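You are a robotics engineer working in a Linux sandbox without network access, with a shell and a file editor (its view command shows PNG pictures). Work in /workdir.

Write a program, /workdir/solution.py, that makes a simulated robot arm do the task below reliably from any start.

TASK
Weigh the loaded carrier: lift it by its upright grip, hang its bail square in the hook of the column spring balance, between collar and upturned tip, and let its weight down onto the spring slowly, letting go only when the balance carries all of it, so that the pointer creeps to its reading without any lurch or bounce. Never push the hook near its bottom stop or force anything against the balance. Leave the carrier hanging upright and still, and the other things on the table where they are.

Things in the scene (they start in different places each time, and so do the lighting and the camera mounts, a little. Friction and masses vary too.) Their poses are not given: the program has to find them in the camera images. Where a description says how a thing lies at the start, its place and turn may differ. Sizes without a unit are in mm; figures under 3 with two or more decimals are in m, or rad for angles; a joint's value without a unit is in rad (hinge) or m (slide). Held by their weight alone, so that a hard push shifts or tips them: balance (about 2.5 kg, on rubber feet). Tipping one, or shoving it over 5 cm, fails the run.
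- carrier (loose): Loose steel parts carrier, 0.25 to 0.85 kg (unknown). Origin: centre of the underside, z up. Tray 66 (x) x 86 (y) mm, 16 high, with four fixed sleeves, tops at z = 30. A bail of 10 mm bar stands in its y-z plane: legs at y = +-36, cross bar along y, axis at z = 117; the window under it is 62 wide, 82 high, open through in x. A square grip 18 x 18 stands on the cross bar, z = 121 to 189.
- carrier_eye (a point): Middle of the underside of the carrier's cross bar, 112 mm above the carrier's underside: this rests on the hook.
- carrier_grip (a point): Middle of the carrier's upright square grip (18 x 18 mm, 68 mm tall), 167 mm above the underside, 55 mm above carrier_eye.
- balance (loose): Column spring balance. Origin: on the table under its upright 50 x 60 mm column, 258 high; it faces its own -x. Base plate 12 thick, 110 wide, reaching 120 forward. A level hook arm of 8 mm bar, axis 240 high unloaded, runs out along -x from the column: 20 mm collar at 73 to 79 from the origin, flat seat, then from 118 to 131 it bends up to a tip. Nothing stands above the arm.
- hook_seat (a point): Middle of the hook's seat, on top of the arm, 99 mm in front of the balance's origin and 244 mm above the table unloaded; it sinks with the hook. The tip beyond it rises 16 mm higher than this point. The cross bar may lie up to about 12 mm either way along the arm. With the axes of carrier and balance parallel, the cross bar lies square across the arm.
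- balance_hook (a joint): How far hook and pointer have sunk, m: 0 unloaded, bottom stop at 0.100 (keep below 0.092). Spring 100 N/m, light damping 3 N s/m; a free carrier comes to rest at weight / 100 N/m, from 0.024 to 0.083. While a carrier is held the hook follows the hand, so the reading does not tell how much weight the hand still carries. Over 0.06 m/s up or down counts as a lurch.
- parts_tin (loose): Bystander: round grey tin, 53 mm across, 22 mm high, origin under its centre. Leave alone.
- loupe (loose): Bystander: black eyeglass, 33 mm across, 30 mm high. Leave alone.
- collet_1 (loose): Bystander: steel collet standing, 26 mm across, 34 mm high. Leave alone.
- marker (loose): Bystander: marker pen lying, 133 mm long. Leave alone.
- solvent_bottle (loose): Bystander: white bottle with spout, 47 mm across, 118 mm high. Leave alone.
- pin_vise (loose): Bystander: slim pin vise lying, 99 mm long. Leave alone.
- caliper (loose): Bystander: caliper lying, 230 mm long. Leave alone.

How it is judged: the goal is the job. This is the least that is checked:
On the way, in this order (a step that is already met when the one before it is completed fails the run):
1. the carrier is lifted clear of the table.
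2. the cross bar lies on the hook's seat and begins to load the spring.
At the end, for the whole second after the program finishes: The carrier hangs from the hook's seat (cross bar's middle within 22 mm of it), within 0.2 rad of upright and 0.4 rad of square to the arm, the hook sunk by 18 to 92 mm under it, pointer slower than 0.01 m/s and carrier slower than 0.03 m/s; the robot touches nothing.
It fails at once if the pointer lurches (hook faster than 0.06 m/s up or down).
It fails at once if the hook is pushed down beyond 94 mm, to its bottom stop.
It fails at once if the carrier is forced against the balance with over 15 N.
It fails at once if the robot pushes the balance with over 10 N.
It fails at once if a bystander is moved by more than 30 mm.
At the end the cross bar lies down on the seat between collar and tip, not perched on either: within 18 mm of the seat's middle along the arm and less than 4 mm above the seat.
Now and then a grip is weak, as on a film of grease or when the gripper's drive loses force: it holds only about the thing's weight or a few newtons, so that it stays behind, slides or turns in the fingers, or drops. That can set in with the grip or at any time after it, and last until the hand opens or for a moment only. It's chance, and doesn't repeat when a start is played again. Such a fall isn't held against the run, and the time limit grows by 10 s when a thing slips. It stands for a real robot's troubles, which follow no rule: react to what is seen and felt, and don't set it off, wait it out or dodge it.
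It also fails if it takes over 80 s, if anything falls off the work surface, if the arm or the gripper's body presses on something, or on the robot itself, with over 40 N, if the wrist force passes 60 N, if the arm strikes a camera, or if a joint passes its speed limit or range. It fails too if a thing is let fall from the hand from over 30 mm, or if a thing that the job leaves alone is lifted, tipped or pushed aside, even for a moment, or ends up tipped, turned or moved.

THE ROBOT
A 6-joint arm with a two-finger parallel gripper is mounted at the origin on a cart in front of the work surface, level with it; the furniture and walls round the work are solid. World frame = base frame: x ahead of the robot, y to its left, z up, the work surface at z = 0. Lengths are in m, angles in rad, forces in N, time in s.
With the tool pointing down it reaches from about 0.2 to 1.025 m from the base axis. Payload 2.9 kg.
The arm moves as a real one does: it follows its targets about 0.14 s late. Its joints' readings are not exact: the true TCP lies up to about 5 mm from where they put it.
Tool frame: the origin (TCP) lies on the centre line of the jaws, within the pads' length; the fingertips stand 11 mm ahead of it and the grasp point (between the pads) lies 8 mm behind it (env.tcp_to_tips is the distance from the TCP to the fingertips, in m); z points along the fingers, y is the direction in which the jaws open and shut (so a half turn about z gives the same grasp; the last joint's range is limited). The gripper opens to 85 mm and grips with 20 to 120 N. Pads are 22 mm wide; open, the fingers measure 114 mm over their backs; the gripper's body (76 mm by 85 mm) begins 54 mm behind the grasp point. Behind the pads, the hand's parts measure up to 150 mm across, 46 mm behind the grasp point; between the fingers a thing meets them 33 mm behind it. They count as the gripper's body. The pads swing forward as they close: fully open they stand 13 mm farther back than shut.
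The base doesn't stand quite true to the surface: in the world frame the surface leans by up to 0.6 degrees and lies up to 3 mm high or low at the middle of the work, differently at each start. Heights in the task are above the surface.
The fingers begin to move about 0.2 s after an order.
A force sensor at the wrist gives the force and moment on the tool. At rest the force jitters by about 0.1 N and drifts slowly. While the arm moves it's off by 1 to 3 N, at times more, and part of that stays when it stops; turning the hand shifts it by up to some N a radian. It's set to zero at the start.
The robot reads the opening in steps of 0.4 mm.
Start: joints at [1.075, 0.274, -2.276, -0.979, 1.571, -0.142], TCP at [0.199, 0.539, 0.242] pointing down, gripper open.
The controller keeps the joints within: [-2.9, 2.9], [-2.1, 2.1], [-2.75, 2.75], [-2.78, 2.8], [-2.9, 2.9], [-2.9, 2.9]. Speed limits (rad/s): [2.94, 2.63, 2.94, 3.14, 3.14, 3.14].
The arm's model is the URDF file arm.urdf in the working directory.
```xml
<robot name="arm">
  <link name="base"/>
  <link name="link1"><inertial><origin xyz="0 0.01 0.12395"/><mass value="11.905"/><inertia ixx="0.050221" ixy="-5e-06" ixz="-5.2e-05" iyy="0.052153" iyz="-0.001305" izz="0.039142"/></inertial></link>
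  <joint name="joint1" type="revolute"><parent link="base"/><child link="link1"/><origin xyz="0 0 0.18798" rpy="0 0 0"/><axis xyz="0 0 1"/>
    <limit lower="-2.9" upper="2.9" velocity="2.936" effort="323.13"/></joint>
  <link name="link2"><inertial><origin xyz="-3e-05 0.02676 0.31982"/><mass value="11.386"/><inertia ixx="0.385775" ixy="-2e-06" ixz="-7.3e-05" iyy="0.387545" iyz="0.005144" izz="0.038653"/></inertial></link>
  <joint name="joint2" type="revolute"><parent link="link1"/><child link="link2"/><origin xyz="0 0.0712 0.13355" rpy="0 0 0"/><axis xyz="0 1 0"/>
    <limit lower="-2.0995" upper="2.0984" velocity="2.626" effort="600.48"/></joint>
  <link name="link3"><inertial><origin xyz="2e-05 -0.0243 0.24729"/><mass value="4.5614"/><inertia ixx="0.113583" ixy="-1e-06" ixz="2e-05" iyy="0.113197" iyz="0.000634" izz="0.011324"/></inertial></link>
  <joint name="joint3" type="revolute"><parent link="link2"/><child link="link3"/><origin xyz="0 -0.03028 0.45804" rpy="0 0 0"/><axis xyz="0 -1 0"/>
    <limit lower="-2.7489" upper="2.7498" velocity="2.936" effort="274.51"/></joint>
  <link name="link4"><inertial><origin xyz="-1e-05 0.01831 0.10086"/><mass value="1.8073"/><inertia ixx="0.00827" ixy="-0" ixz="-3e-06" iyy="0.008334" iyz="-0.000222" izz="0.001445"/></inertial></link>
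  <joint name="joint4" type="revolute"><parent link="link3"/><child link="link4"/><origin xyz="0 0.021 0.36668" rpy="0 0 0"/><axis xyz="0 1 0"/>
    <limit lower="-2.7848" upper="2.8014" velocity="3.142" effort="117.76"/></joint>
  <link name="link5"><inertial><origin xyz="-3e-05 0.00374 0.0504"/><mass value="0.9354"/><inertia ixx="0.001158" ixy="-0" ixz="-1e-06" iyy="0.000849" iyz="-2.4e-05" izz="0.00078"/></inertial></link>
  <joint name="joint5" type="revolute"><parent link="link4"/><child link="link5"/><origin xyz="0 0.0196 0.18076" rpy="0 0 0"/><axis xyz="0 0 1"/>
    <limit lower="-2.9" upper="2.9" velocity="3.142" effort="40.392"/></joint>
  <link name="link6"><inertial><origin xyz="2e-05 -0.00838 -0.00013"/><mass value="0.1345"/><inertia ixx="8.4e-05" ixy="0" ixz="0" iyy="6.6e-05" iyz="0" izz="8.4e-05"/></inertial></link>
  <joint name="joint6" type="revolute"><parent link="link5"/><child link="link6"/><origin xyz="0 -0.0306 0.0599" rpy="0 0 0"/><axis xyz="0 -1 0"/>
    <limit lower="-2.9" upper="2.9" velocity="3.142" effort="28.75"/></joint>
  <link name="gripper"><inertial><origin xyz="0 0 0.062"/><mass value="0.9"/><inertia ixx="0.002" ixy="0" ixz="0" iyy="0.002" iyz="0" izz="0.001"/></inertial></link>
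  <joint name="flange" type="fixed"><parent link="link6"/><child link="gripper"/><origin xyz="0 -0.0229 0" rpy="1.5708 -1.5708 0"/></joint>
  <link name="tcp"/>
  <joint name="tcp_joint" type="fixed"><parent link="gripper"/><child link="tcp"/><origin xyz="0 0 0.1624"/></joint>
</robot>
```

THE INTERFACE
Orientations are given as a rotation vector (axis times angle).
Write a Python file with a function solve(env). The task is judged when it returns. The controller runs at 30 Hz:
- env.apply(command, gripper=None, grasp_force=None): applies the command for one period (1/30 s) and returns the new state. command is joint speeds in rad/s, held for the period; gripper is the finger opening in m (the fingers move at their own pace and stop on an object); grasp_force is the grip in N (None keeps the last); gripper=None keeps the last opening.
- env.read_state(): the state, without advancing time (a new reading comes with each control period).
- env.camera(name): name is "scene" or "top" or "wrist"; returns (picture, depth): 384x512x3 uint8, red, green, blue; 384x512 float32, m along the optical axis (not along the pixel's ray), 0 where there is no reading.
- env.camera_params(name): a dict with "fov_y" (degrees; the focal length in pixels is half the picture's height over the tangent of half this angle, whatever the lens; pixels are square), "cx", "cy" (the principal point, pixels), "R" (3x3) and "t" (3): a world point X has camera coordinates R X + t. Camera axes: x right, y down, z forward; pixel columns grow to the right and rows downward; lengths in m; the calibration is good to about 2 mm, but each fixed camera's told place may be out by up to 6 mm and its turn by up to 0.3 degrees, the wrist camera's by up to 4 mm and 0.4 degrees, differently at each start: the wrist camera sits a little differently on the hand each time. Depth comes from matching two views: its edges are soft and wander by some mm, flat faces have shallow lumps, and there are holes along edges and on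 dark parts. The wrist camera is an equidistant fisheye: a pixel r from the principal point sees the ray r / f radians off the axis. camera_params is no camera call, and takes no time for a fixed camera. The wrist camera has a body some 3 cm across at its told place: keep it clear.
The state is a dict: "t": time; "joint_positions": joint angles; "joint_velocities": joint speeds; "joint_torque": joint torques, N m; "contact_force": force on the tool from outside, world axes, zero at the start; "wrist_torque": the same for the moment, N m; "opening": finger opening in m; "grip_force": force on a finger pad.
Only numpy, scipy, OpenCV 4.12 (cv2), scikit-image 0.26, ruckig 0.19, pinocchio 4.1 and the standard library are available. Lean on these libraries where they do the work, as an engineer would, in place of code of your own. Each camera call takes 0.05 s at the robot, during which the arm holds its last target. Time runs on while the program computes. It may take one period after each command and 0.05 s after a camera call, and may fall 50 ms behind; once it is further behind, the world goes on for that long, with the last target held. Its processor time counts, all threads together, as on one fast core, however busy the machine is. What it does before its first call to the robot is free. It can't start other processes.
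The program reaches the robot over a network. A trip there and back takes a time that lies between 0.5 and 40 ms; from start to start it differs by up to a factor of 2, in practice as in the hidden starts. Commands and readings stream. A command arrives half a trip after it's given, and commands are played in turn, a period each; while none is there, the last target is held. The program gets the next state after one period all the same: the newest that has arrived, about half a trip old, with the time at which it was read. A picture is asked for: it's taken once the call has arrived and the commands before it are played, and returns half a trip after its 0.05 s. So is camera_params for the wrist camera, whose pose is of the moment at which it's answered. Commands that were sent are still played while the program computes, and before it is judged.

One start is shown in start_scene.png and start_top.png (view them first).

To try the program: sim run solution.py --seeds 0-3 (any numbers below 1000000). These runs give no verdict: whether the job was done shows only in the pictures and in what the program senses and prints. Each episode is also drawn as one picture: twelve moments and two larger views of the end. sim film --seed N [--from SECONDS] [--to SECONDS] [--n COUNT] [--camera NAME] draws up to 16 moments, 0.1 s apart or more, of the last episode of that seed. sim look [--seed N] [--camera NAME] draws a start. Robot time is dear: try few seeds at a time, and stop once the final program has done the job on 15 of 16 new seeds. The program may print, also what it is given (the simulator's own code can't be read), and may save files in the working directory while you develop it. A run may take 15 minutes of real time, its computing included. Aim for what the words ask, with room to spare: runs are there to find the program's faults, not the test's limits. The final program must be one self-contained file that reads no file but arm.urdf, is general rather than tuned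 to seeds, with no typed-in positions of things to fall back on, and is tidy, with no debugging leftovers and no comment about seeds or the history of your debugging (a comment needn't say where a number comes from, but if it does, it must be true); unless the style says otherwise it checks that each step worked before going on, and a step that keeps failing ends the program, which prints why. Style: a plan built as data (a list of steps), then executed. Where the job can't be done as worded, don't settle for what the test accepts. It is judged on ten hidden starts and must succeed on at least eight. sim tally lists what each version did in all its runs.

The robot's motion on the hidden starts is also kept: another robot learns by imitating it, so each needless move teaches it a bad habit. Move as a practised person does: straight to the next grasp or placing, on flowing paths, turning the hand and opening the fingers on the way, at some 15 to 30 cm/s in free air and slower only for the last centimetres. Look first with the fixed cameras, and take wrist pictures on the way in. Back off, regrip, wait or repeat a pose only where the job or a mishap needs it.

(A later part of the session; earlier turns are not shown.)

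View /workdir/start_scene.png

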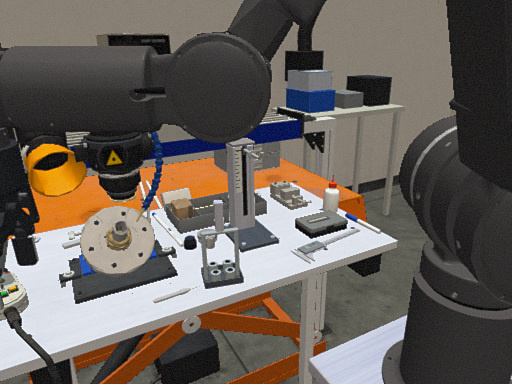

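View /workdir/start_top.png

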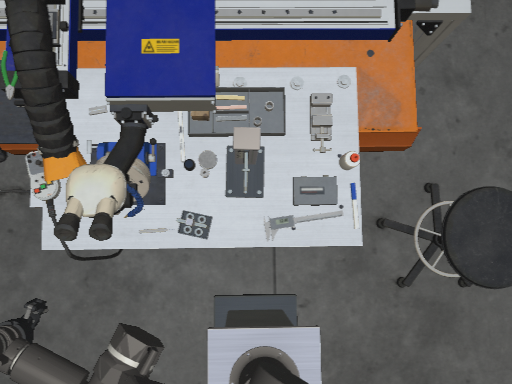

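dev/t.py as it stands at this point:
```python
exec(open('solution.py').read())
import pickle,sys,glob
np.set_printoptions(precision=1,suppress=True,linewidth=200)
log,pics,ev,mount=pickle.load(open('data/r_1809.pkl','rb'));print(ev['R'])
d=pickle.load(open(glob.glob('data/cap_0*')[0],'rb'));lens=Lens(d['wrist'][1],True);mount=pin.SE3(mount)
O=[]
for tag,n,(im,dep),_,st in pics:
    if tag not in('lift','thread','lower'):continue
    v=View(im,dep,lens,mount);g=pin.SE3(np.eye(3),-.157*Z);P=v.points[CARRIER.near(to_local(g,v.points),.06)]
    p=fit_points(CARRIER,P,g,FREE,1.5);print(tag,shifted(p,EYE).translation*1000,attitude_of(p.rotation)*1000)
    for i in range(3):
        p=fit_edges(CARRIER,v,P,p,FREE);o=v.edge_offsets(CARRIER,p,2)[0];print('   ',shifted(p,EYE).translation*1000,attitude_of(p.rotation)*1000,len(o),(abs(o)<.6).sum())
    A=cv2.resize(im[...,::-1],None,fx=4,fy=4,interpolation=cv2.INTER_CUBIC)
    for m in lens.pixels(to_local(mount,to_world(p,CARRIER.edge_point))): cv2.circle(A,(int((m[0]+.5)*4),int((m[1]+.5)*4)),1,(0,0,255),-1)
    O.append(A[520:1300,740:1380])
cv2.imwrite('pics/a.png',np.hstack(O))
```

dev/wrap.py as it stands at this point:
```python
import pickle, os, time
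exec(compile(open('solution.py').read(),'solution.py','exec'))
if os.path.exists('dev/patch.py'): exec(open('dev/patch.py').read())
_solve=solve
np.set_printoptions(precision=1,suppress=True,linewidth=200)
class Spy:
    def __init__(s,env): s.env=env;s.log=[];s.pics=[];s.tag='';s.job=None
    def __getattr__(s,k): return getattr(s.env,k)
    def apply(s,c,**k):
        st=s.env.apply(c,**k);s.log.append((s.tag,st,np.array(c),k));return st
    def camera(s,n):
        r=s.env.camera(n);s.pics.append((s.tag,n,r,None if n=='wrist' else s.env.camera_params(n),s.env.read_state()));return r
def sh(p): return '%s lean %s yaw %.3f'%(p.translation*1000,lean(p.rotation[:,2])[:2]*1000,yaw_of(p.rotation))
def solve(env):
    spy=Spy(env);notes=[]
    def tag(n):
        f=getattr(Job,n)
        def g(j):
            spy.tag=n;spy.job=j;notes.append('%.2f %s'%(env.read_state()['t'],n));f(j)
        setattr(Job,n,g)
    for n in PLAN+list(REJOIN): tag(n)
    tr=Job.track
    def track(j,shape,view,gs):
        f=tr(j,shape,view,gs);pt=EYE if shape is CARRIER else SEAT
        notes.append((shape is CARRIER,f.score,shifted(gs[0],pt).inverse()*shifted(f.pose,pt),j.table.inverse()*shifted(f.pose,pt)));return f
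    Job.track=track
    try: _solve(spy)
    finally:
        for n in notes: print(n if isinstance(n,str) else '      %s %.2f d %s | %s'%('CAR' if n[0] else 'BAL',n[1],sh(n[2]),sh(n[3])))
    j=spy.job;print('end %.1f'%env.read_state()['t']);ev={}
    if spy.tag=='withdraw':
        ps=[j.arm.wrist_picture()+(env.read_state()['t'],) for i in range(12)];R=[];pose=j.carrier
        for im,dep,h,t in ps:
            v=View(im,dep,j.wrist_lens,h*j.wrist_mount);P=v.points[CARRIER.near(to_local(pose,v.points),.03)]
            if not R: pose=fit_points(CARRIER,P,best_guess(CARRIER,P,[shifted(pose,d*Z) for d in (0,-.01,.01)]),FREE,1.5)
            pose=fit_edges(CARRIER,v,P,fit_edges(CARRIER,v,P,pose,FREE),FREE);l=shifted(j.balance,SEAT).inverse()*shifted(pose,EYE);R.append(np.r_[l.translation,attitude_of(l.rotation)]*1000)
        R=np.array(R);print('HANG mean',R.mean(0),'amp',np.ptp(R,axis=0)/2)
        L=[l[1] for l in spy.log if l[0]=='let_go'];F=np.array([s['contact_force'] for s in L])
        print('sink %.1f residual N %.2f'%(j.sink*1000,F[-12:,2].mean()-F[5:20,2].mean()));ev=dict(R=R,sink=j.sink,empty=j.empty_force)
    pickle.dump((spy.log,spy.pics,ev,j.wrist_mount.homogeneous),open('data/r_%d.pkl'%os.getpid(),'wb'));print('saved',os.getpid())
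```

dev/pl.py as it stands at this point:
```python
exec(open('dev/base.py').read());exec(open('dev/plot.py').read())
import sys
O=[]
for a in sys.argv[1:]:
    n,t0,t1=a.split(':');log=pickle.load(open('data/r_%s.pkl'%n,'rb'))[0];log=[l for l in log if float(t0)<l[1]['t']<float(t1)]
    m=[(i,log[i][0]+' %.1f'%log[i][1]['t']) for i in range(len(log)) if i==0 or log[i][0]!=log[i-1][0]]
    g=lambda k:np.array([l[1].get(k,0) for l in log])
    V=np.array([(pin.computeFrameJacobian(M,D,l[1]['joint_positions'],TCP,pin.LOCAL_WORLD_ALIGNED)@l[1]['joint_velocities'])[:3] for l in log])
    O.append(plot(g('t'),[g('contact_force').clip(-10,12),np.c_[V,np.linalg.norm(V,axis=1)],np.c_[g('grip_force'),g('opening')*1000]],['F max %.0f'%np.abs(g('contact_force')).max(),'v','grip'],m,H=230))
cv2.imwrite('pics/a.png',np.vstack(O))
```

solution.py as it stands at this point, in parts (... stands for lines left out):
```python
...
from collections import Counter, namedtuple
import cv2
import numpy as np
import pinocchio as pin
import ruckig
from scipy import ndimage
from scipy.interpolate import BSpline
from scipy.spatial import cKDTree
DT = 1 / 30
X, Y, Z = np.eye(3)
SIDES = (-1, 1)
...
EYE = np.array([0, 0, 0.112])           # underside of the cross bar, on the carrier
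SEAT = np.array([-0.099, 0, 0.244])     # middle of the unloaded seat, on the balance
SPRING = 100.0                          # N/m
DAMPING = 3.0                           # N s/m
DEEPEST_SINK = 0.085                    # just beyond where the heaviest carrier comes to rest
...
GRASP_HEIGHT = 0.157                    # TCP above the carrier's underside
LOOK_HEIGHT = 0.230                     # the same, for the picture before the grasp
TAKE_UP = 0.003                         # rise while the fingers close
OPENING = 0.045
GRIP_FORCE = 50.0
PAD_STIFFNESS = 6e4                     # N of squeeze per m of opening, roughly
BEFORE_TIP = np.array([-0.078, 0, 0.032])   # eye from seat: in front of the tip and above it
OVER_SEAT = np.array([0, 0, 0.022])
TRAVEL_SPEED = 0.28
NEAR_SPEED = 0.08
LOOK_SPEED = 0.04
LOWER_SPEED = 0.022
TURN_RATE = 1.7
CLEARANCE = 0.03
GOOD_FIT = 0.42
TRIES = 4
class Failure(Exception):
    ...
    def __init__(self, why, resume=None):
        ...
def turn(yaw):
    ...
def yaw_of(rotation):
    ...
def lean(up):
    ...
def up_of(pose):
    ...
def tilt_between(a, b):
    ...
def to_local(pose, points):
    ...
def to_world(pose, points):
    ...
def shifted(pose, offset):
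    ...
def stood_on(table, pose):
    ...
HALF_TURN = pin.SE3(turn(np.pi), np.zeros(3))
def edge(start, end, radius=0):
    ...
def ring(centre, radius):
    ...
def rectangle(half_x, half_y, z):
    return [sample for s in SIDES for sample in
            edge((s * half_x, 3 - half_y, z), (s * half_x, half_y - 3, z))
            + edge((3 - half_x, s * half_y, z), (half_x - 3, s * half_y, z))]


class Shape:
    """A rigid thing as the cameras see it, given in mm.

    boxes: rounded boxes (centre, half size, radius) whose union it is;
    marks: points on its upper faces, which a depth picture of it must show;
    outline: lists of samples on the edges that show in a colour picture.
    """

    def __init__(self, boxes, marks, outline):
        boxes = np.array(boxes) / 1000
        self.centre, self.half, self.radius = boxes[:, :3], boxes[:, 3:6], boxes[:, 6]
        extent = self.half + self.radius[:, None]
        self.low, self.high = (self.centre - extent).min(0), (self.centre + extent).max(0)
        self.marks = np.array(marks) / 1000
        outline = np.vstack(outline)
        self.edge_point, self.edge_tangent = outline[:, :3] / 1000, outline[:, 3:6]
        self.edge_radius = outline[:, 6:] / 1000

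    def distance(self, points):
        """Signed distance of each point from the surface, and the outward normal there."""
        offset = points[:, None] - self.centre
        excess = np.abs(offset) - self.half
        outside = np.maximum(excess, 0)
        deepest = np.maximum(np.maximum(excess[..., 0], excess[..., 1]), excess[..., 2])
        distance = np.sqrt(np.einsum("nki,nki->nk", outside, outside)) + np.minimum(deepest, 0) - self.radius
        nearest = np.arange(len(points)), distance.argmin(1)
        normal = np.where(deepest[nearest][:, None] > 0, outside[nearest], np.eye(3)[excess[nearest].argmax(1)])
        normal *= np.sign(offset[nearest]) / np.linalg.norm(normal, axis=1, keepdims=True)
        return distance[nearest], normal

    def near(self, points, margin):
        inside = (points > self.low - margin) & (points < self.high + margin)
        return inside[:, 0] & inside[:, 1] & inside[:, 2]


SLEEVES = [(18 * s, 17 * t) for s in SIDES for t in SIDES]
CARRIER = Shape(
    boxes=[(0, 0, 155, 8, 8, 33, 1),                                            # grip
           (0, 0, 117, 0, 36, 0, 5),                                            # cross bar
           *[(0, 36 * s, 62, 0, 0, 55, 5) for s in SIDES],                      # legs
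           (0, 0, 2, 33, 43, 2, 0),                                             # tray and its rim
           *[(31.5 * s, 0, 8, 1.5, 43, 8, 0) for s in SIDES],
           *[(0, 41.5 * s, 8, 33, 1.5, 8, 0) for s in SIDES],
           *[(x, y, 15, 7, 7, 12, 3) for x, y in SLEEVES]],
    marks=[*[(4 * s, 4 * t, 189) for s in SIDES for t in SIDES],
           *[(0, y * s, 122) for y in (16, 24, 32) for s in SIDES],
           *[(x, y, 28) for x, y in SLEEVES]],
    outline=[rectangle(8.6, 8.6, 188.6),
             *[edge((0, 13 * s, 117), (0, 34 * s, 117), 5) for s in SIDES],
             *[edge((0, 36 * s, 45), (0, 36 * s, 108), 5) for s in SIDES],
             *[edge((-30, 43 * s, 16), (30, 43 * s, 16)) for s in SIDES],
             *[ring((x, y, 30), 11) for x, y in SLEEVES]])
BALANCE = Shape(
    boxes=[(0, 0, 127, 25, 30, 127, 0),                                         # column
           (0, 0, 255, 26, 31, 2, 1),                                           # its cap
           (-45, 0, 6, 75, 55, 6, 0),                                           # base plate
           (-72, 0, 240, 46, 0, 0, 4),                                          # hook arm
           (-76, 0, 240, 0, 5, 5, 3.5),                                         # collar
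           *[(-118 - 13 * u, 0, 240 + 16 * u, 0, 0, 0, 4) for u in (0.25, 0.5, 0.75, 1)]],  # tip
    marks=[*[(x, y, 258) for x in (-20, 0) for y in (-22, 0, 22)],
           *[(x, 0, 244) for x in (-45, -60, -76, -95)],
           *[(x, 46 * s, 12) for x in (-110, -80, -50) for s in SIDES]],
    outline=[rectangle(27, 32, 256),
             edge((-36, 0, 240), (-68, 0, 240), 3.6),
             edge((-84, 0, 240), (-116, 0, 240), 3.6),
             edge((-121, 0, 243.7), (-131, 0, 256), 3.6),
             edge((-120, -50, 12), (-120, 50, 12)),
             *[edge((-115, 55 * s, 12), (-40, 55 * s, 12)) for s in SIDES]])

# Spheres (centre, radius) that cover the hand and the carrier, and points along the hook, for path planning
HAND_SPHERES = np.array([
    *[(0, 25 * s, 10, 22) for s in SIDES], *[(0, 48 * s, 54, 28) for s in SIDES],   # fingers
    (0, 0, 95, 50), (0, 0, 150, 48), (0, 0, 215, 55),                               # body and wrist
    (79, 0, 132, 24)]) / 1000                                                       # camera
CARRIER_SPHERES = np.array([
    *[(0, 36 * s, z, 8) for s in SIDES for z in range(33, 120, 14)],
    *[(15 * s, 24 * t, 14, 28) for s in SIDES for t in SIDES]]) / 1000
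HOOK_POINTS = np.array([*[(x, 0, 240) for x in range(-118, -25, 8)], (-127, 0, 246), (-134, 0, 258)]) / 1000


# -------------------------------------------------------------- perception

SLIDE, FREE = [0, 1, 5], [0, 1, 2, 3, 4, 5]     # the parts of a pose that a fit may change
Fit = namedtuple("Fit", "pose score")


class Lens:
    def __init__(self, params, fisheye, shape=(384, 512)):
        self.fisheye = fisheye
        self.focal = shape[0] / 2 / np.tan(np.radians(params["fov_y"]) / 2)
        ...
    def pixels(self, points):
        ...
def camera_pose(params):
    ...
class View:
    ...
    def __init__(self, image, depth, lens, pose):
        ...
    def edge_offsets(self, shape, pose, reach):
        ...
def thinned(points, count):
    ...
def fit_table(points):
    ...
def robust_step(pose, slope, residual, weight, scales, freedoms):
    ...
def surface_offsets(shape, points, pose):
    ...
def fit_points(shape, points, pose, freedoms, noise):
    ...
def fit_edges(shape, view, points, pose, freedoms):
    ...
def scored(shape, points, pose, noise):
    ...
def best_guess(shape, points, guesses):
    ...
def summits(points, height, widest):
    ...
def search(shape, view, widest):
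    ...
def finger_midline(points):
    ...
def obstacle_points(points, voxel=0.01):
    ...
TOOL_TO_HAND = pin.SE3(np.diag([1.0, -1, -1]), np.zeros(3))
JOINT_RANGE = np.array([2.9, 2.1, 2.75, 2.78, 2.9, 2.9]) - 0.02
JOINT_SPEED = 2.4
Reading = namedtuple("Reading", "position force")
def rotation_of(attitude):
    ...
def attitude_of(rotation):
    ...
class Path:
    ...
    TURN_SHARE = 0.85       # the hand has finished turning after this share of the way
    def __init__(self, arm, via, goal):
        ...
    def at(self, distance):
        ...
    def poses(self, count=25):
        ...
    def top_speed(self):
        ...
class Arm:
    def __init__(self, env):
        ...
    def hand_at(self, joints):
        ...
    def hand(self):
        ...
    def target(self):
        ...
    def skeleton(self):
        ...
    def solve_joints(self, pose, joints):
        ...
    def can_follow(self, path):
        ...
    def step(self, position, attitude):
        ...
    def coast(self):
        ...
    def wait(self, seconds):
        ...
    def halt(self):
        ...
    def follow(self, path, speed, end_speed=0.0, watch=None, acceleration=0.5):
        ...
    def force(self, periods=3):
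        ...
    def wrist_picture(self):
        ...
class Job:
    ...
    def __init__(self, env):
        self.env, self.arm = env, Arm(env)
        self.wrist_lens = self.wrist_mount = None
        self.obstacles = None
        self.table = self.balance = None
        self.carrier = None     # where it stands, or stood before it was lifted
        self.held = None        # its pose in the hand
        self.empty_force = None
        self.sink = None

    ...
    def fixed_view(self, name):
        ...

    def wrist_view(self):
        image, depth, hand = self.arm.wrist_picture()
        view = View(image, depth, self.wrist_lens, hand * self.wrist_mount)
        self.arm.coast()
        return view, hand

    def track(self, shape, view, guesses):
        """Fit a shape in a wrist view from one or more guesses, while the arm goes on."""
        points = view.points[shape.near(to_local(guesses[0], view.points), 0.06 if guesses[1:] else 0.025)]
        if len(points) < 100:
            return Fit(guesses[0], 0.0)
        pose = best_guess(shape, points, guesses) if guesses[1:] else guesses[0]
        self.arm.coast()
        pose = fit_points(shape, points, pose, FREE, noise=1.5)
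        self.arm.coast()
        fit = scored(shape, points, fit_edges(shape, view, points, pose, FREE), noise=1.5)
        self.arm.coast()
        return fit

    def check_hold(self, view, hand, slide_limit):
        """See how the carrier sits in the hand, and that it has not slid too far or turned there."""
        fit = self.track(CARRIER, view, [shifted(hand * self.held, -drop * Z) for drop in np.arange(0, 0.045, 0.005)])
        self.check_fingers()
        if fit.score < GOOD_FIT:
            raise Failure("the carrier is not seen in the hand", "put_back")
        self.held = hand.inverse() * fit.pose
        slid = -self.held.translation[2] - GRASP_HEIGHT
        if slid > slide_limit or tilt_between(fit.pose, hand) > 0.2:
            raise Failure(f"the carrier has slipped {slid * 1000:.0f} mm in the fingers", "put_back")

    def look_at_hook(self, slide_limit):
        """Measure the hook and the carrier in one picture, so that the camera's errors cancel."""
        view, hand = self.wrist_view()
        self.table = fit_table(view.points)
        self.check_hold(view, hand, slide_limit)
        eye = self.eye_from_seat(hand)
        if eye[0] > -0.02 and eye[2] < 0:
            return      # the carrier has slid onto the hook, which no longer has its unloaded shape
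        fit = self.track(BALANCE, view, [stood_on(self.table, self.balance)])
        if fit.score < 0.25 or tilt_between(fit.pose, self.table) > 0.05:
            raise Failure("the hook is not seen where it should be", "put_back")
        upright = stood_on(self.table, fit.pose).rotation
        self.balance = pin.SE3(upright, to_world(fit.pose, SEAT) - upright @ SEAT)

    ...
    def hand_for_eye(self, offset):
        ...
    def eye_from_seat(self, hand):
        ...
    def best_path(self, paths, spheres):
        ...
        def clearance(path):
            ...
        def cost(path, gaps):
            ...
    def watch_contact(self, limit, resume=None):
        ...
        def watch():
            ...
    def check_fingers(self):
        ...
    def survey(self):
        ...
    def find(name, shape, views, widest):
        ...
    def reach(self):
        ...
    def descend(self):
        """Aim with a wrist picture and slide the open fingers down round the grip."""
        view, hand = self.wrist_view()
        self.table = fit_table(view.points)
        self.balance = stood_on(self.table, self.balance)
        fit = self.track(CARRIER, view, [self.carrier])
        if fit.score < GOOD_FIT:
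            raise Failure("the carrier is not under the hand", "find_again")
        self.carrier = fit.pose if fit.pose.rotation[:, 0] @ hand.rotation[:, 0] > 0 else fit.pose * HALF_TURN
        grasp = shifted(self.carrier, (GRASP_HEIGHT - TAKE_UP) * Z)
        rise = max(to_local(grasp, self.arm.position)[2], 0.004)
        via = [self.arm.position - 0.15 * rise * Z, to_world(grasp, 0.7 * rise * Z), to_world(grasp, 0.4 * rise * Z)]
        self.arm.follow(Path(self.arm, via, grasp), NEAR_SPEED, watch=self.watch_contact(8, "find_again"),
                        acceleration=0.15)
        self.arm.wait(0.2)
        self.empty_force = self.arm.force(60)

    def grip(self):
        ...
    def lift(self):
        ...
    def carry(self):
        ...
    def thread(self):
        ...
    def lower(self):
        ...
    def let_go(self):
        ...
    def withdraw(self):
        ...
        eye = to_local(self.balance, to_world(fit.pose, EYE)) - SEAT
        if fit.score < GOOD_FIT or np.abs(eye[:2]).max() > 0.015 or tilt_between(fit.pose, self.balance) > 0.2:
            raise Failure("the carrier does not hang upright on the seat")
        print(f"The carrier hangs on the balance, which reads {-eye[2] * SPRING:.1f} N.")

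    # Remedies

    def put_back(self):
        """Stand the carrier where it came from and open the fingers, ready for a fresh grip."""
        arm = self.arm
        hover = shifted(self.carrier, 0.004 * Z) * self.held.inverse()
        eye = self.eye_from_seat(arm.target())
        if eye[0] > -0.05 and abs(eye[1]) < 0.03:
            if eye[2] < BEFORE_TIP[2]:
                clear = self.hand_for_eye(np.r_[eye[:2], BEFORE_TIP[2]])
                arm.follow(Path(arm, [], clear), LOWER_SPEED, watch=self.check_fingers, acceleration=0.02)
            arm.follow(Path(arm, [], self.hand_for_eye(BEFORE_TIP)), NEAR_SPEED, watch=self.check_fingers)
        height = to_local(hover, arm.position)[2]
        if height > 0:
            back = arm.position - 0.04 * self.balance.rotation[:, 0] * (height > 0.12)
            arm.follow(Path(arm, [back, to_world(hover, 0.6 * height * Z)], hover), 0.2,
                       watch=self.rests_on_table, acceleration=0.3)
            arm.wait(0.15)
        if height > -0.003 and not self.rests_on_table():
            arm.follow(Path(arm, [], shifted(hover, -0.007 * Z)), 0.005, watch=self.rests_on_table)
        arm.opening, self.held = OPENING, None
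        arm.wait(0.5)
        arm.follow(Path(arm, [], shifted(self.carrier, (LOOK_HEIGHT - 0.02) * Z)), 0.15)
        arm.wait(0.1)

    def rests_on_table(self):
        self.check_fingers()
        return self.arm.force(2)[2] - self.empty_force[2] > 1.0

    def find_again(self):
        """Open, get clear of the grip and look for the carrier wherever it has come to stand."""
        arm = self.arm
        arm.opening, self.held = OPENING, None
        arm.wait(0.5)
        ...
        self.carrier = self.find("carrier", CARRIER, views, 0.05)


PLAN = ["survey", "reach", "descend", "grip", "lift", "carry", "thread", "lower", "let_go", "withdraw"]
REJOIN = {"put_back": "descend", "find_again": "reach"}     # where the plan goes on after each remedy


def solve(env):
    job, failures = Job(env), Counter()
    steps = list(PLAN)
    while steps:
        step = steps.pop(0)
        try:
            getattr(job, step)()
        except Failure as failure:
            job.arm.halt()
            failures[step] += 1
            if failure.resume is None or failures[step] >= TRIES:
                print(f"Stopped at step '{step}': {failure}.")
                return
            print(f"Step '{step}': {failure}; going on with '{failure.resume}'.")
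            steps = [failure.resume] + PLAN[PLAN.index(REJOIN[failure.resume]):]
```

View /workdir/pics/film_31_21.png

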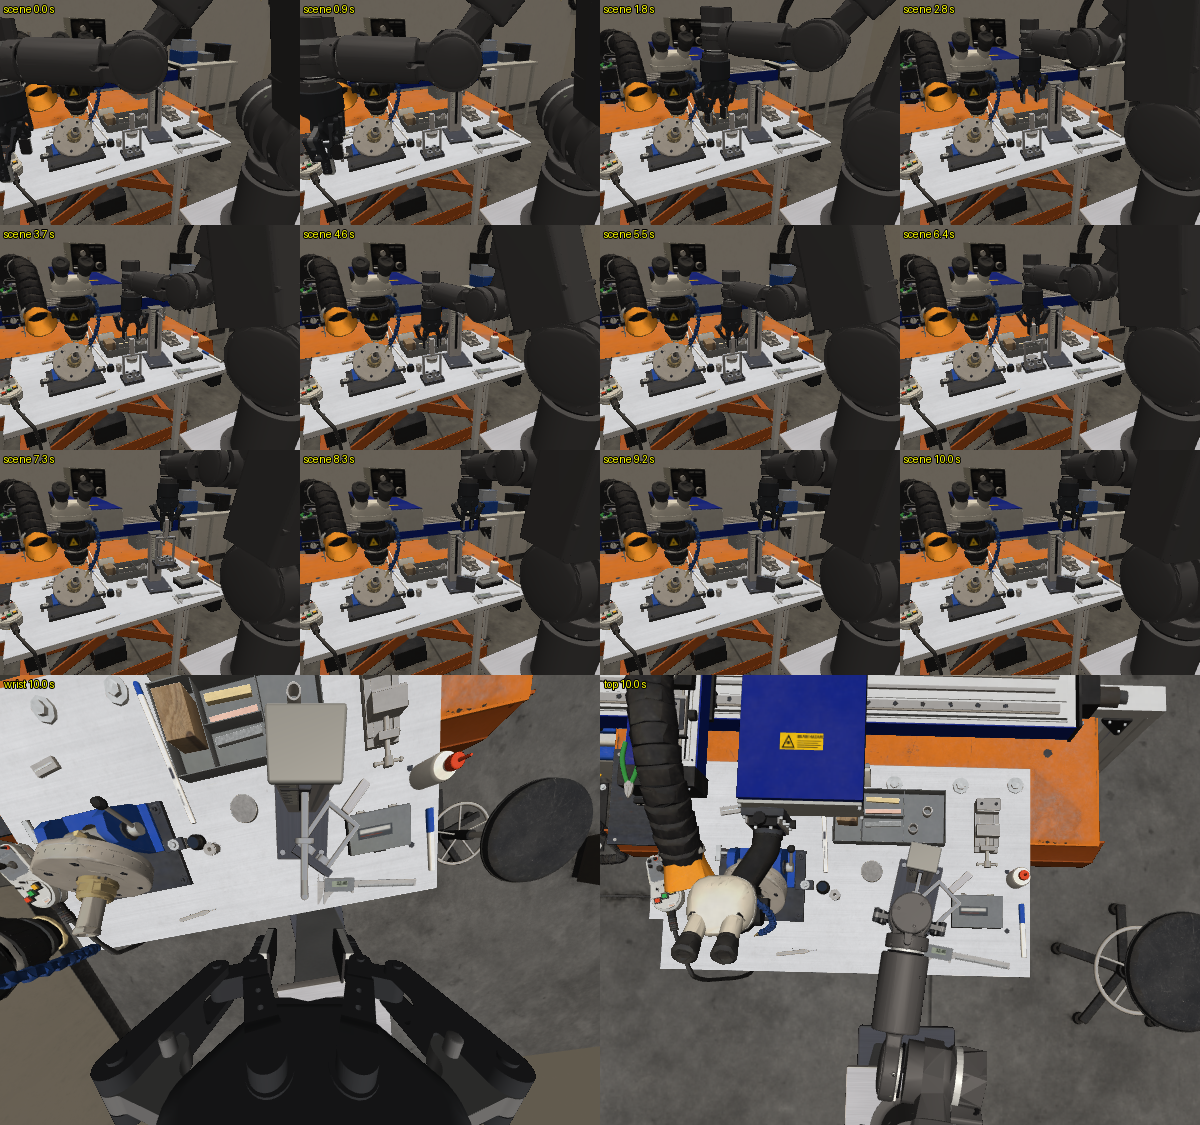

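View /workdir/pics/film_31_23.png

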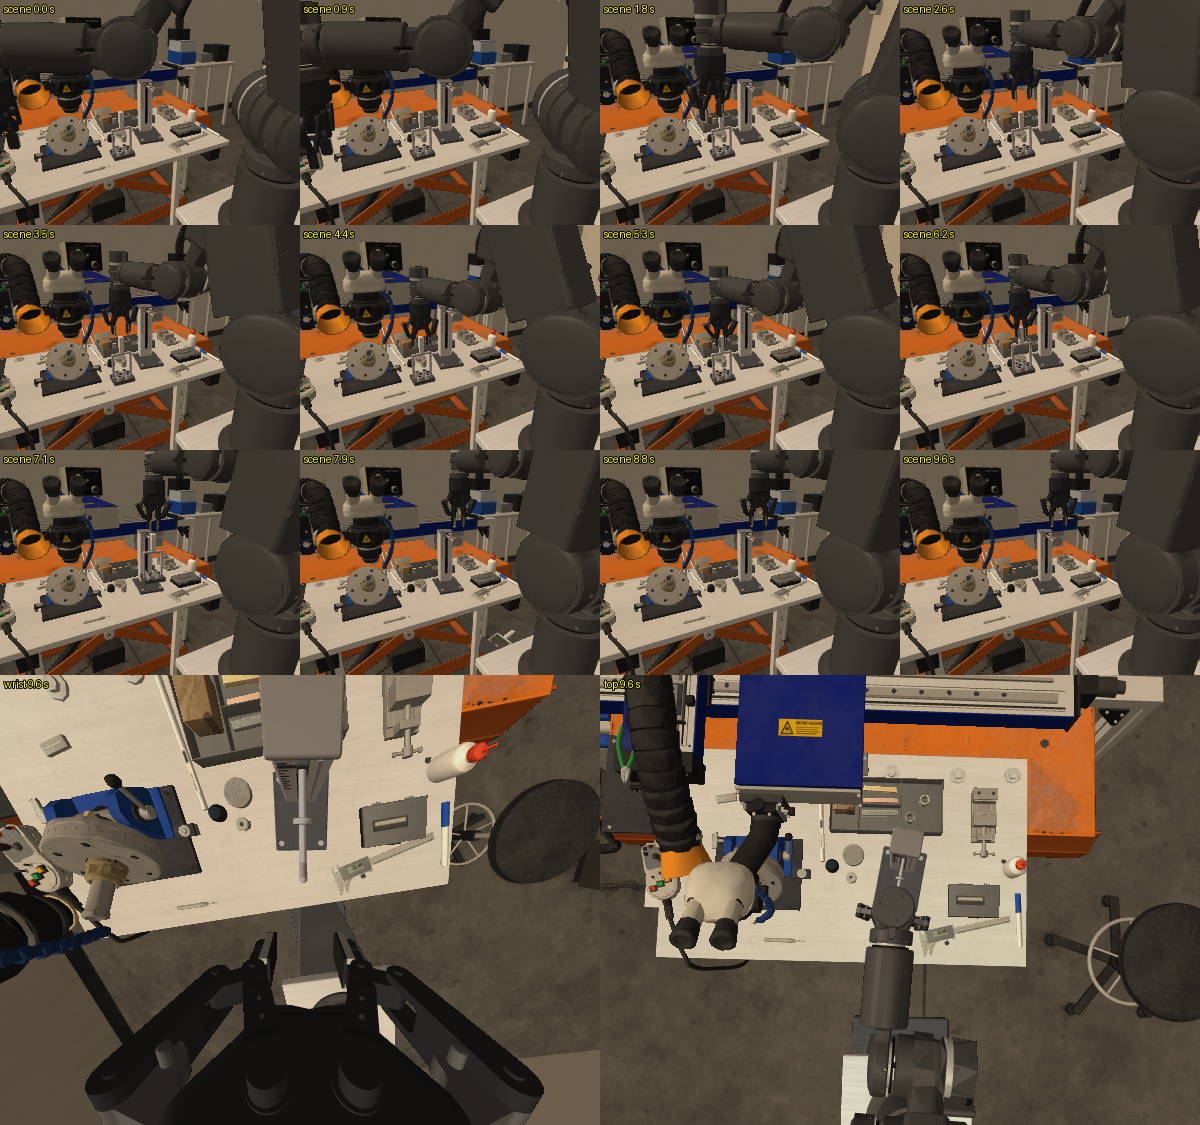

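```bash
cd /workdir; python3 - <<'E'
exec(open('dev/ed.py').read())
s=open('solution.py').read()
edit(
"SLIDE, FREE = [0, 1, 5], [0, 1, 2, 3, 4, 5]     # the parts of a pose that a fit may change\n",
"# The parts of a pose (x, y, z, roll, pitch, yaw) that a fit may change\nSLIDE, NO_PITCH, FREE = [0, 1, 5], [0, 1, 2, 3, 5], [0, 1, 2, 3, 4, 5]\n",
"def track(self, shape, view, guesses):","def track(self, shape, view, guesses, freedoms=FREE):",
"fit_points(shape, points, pose, FREE, noise=1.5)","fit_points(shape, points, pose, freedoms, noise=1.5)",
"fit_edges(shape, view, points, pose, FREE), noise","fit_edges(shape, view, points, pose, freedoms), noise",
"[stood_on(self.table, self.balance)])","[stood_on(self.table, self.balance)], NO_PITCH)",
s[s.index('    def check_hold('):s.index('    def look_at_hook')],
'''    def see_hold(self, view, hand):
        """Update the carrier's pose in the hand; False if it is not seen there."""
        fit = self.track(CARRIER, view, [shifted(hand * self.held, -drop * Z) for drop in np.arange(0, 0.045, 0.005)])
        self.check_fingers()
        if fit.score > GOOD_FIT:
            self.held = hand.inverse() * fit.pose
        return fit.score > GOOD_FIT

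    def check_hold(self, view, hand, slide_limit):
        """See that the carrier has not slid too far or turned in the fingers."""
        if not self.see_hold(view, hand):
            raise Failure("the carrier is not seen in the hand", "put_back")
        slid = -self.held.translation[2] - GRASP_HEIGHT
        if slid > slide_limit or tilt_between(hand * self.held, hand) > 0.2:
            raise Failure("the carrier has slipped in the fingers", "put_back")

''',
"(0, 0, 215, 55),                               # body","(0, 0, 215, 55), (0, 0, 270, 48),              # body",
'''        view, hand = self.wrist_view()
        self.table = fit_table(view.points)
        self.balance = stood''','''        first = len(self.arm.readings)
        view, hand = self.wrist_view()
        self.table = fit_table(view.points)
        self.balance = stood''',
"        self.empty_force = self.arm.force(60)\n",
'''        self.empty_readings += [reading.force for reading in self.arm.readings[first:]]
        self.empty_force = np.mean(self.empty_readings[-75:], axis=0)
''',
"        self.empty_force = None\n","        self.empty_readings = []\n        self.empty_force = None     # what the wrist reads while the empty hand sinks\n",
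s[s.index('    def put_back('):s.index('    def rests_on_table')],
'''    def put_back(self):
        """Stand the carrier where it came from and open the fingers, ready for a fresh grip."""
        arm = self.arm
        eye = self.eye_from_seat(arm.target())
        if eye[0] > -0.05 and abs(eye[1]) < 0.03 and eye[2] > -0.09:    # the hook is through the bail
            if eye[2] < BEFORE_TIP[2]:
                clear = self.hand_for_eye(np.r_[eye[:2], BEFORE_TIP[2]])
                arm.follow(Path(arm, [], clear), LOWER_SPEED, watch=self.check_fingers, acceleration=0.02)
            arm.follow(Path(arm, [], self.hand_for_eye(BEFORE_TIP)), NEAR_SPEED, watch=self.check_fingers)
        hover = shifted(self.carrier, 0.025 * Z) * self.held.inverse()
        height = to_local(hover, arm.position)[2]
        if height > 0.01:
            back = arm.position - 0.04 * self.balance.rotation[:, 0] * (height > 0.1)
            arm.follow(Path(arm, [back, to_world(hover, 0.6 * height * Z)], hover), 0.2,
                       watch=self.rests_on_table, acceleration=0.3)
        arm.wait(0.2)
        self.see_hold(*self.wrist_view())
        down = self.carrier * self.held.inverse()
        gap = to_local(down, arm.position)[2]
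        if gap > 0.004:
            arm.follow(Path(arm, [], shifted(down, 0.003 * Z)), NEAR_SPEED, watch=self.rests_on_table, acceleration=0.2)
        if gap > 0.0015 and not self.rests_on_table():
            arm.follow(Path(arm, [], shifted(down, -0.003 * Z)), 0.005, watch=self.rests_on_table)
        arm.opening, self.held = OPENING, None
        arm.wait(0.5)

''',
s[s.index('PLAN = ['):],
'''PLAN = [
    "survey",       # fixed cameras
    "reach",        # to just above the grip
    "descend",      # round the grip
    "grip",
    "lift",         # clear of the table
    "carry",        # to the front of the hook
    "thread",       # over the tip
    "lower",        # until the spring carries the whole weight
    "let_go",
    "withdraw",
]
REJOIN = {"put_back": "descend", "find_again": "reach"}     # where the plan goes on after each remedy


'''+s[s.index('def solve(env)'):])
s=open('dev/wrap.py').read()
s=s.replace("def track(j,shape,view,gs):","def track(j,shape,view,gs,*a):").replace("f=tr(j,shape,view,gs)","f=tr(j,shape,view,gs,*a)")
s=s.replace("    try: _solve","""    bp=Job.best_path
    def best(j,paths,sp):
        p=bp(j,paths,sp);c=np.array([to_world(q,sp[:,:3]) for q in p.poses(12)]);g=j.obstacles.query(c,distance_upper_bound=.1)[0]-sp[:,3]
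        notes.append('   PATH len %.2f turn %.2f gap %.0f'%(p.length,p.turning[2],g.min()*1000));return p
    Job.best_path=best
    try: _solve""")
open('dev/wrap.py','w').write(s)
E
cat > dev/t.py <<'E'
exec(open('solution.py').read())
import pickle,sys,glob
sc=scored;L=[]
def scored(*a,**k):
    f=sc(*a,**k);L.append(round(float(f.score),2));return f
print(sc(CARRIER,np.zeros((0,3)),pin.SE3.Identity(),1).score)
for fn in sorted(glob.glob('data/r_*')):
    pics=pickle.load(open(fn,'rb'))[1];o=[]
    for k,S,w in((0,CARRIER,.05),(1,CARRIER,.05),(0,BALANCE,.2)):
        _,n,(im,dep),p,_=pics[k];L.clear();f=search(S,View(im,dep,Lens(p,False),camera_pose(p)),w);o.append(sorted(L)[::-1][:2])
    print(fn,o)
E
python3 dev/t.py
```

```text
0.0
data/r_1520.pkl [[0.72, 0.14], [0.98, 0.0], [0.76, 0.34]]
data/r_1522.pkl [[0.72], [0.94], [0.7, 0.26]]
data/r_1638.pkl [[0.73, 0.56], [0.8, 0.29], [0.7, 0.38]]
data/r_1640.pkl [[0.72], [0.94], [0.7, 0.26]]
data/r_1642.pkl [[0.72, 0.14], [0.98, 0.0], [0.76, 0.34]]
data/r_1643.pkl [[0.78], [0.9, 0.09], [0.71, 0.24]]
data/r_1748.pkl [[0.72], [0.94], [0.7, 0.26]]
data/r_1749.pkl [[0.78], [0.9, 0.09], [0.71, 0.24]]
data/r_1808.pkl [[0.79, 0.42], [0.89], [0.7, 0.25]]
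data/r_1809.pkl [[0.74, 0.26], [0.84, 0.25], [0.75, 0.32]]
data/r_1810.pkl [[0.71, 0.25], [0.92], [0.67, 0.29]]
data/r_1811.pkl [[0.63, 0.3], [0.89, 0.35], [0.71, 0.31]]
data/r_1844.pkl [[0.75], [0.86], [0.69, 0.47]]
data/r_1852.pkl [[0.67, 0.35], [0.85], [0.65, 0.37]]
data/r_1855.pkl [[0.75, 0.28], [0.91], [0.72, 0.28]]
data/r_1868.pkl [[0.71], [0.88, 0.12], [0.72, 0.31]]
data/r_2016.pkl [[0.73, 0.37], [0.91, 0.07], [0.71, 0.29]]
data/r_2019.pkl [[0.58, 0.37], [0.88], [0.62, 0.31]]
data/r_2020.pkl [[0.65], [0.83, 0.35], [0.67, 0.23]]
data/r_2021.pkl [[0.55], [0.9, 0.21], [0.63, 0.38]]
```

```bash
cd /workdir; cat > dev/t.py <<'E'
exec(open('solution.py').read())
import pickle,sys,glob
np.set_printoptions(precision=3,suppress=True,linewidth=200)
sc=scored;L=[]
def scored(shape,points,pose,noise):
    f=sc(shape,points,pose,noise);local=to_local(pose,points);local=local[shape.near(local,.005)]
    L.append((round(float(f.score),2),pose.translation[:2].copy(),round(yaw_of(pose.rotation),2),(cKDTree(local).query(shape.marks)[0]*1000).clip(max=99).astype(int)));return f
for fn in ('1638','1808','1844','2021','2019'):
    pics=pickle.load(open('data/r_%s.pkl'%fn,'rb'))[1];print(fn)
    for k,S,w in((0,CARRIER,.05),(0,BALANCE,.2)):
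        _,n,(im,dep),p,_=pics[k];L.clear();f=search(S,View(im,dep,Lens(p,False),camera_pose(p)),w)
        for l in sorted(L,key=lambda l:-l[0])[:2]:print('  ',*l)
E
python3 dev/t.py
```

```text
1638
   0.73 [0.46  0.094] 2.39 [ 5  4  4  0  1  4  7  8 12  8  1  2  2  1]
   0.56 [0.589 0.318] 1.56 [ 7 10  0  7  1  1  3  4  6  8  7  8 19 25]
   0.7 [0.636 0.011] 0.15 [ 1  3  1  1  1  1 11 13  3 21  2  1  1  1  0  2]
   0.38 [0.905 0.414] -2.89 [ 5 23 10 14 27 11  8  2  5  7 46 85 20 75 19 76]
1808
   0.79 [0.446 0.186] -0.99 [4 4 1 2 3 3 6 7 7 6 2 5 1 2]
   0.42 [0.051 0.046] 0.79 [ 8  7  2  1  3  2  3  4  7  4 17 17 10 15]
   0.7 [0.636 0.037] -0.13 [ 1  2  0  1  1  0 12 12  2 19  2  2  1  3  2  1]
   0.25 [0.936 0.115] 1.76 [ 9 20 26  6  6  7 11  9  6  4 23 14 38 24 65 14]
1844
   0.75 [0.479 0.195] 0.01 [ 1  4  4  5  3  1  4  6  8  1  2  2  1 10]
   0.69 [ 0.623 -0.004] -0.12 [ 1  1  1  1  3  1 12 12  1 18  0  2  1  1  2  2]
   0.47 [ 0.986 -0.349] -1.12 [ 9  9 20 14  6  5  8  1  2  4 26  8 55 38 59 68]
2021
   0.55 [0.436 0.117] 0.03 [ 2  4  2  6  3  8  6 13  5 18  3  1  1  5]
   0.63 [ 0.622 -0.003] 0.01 [ 3  1  2  1  1  1 12 14  2 19  3  4  3  1  1  3]
   0.38 [1.001 0.396] -0.61 [ 4 17 14  9  7 18  2  2  6  3 37 42 56 15 71 10]
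2019
   0.58 [0.485 0.193] -0.06 [ 2  3  5  7  6  5 12  5  9  9  1  2  4  5]
   0.37 [0.046 0.042] -2.32 [ 2  4 10 11  5  4  5  5  9  7 14 10 21 21]
   0.62 [0.63  0.019] -0.16 [ 2  1  1  1  2  1 13 14  1 18  0  1  2  1  0  1]
   0.31 [ 0.978 -0.358] -1.36 [11 10 15 15  7  8  7  3  1  3 14 16 22 31 50 27]
```

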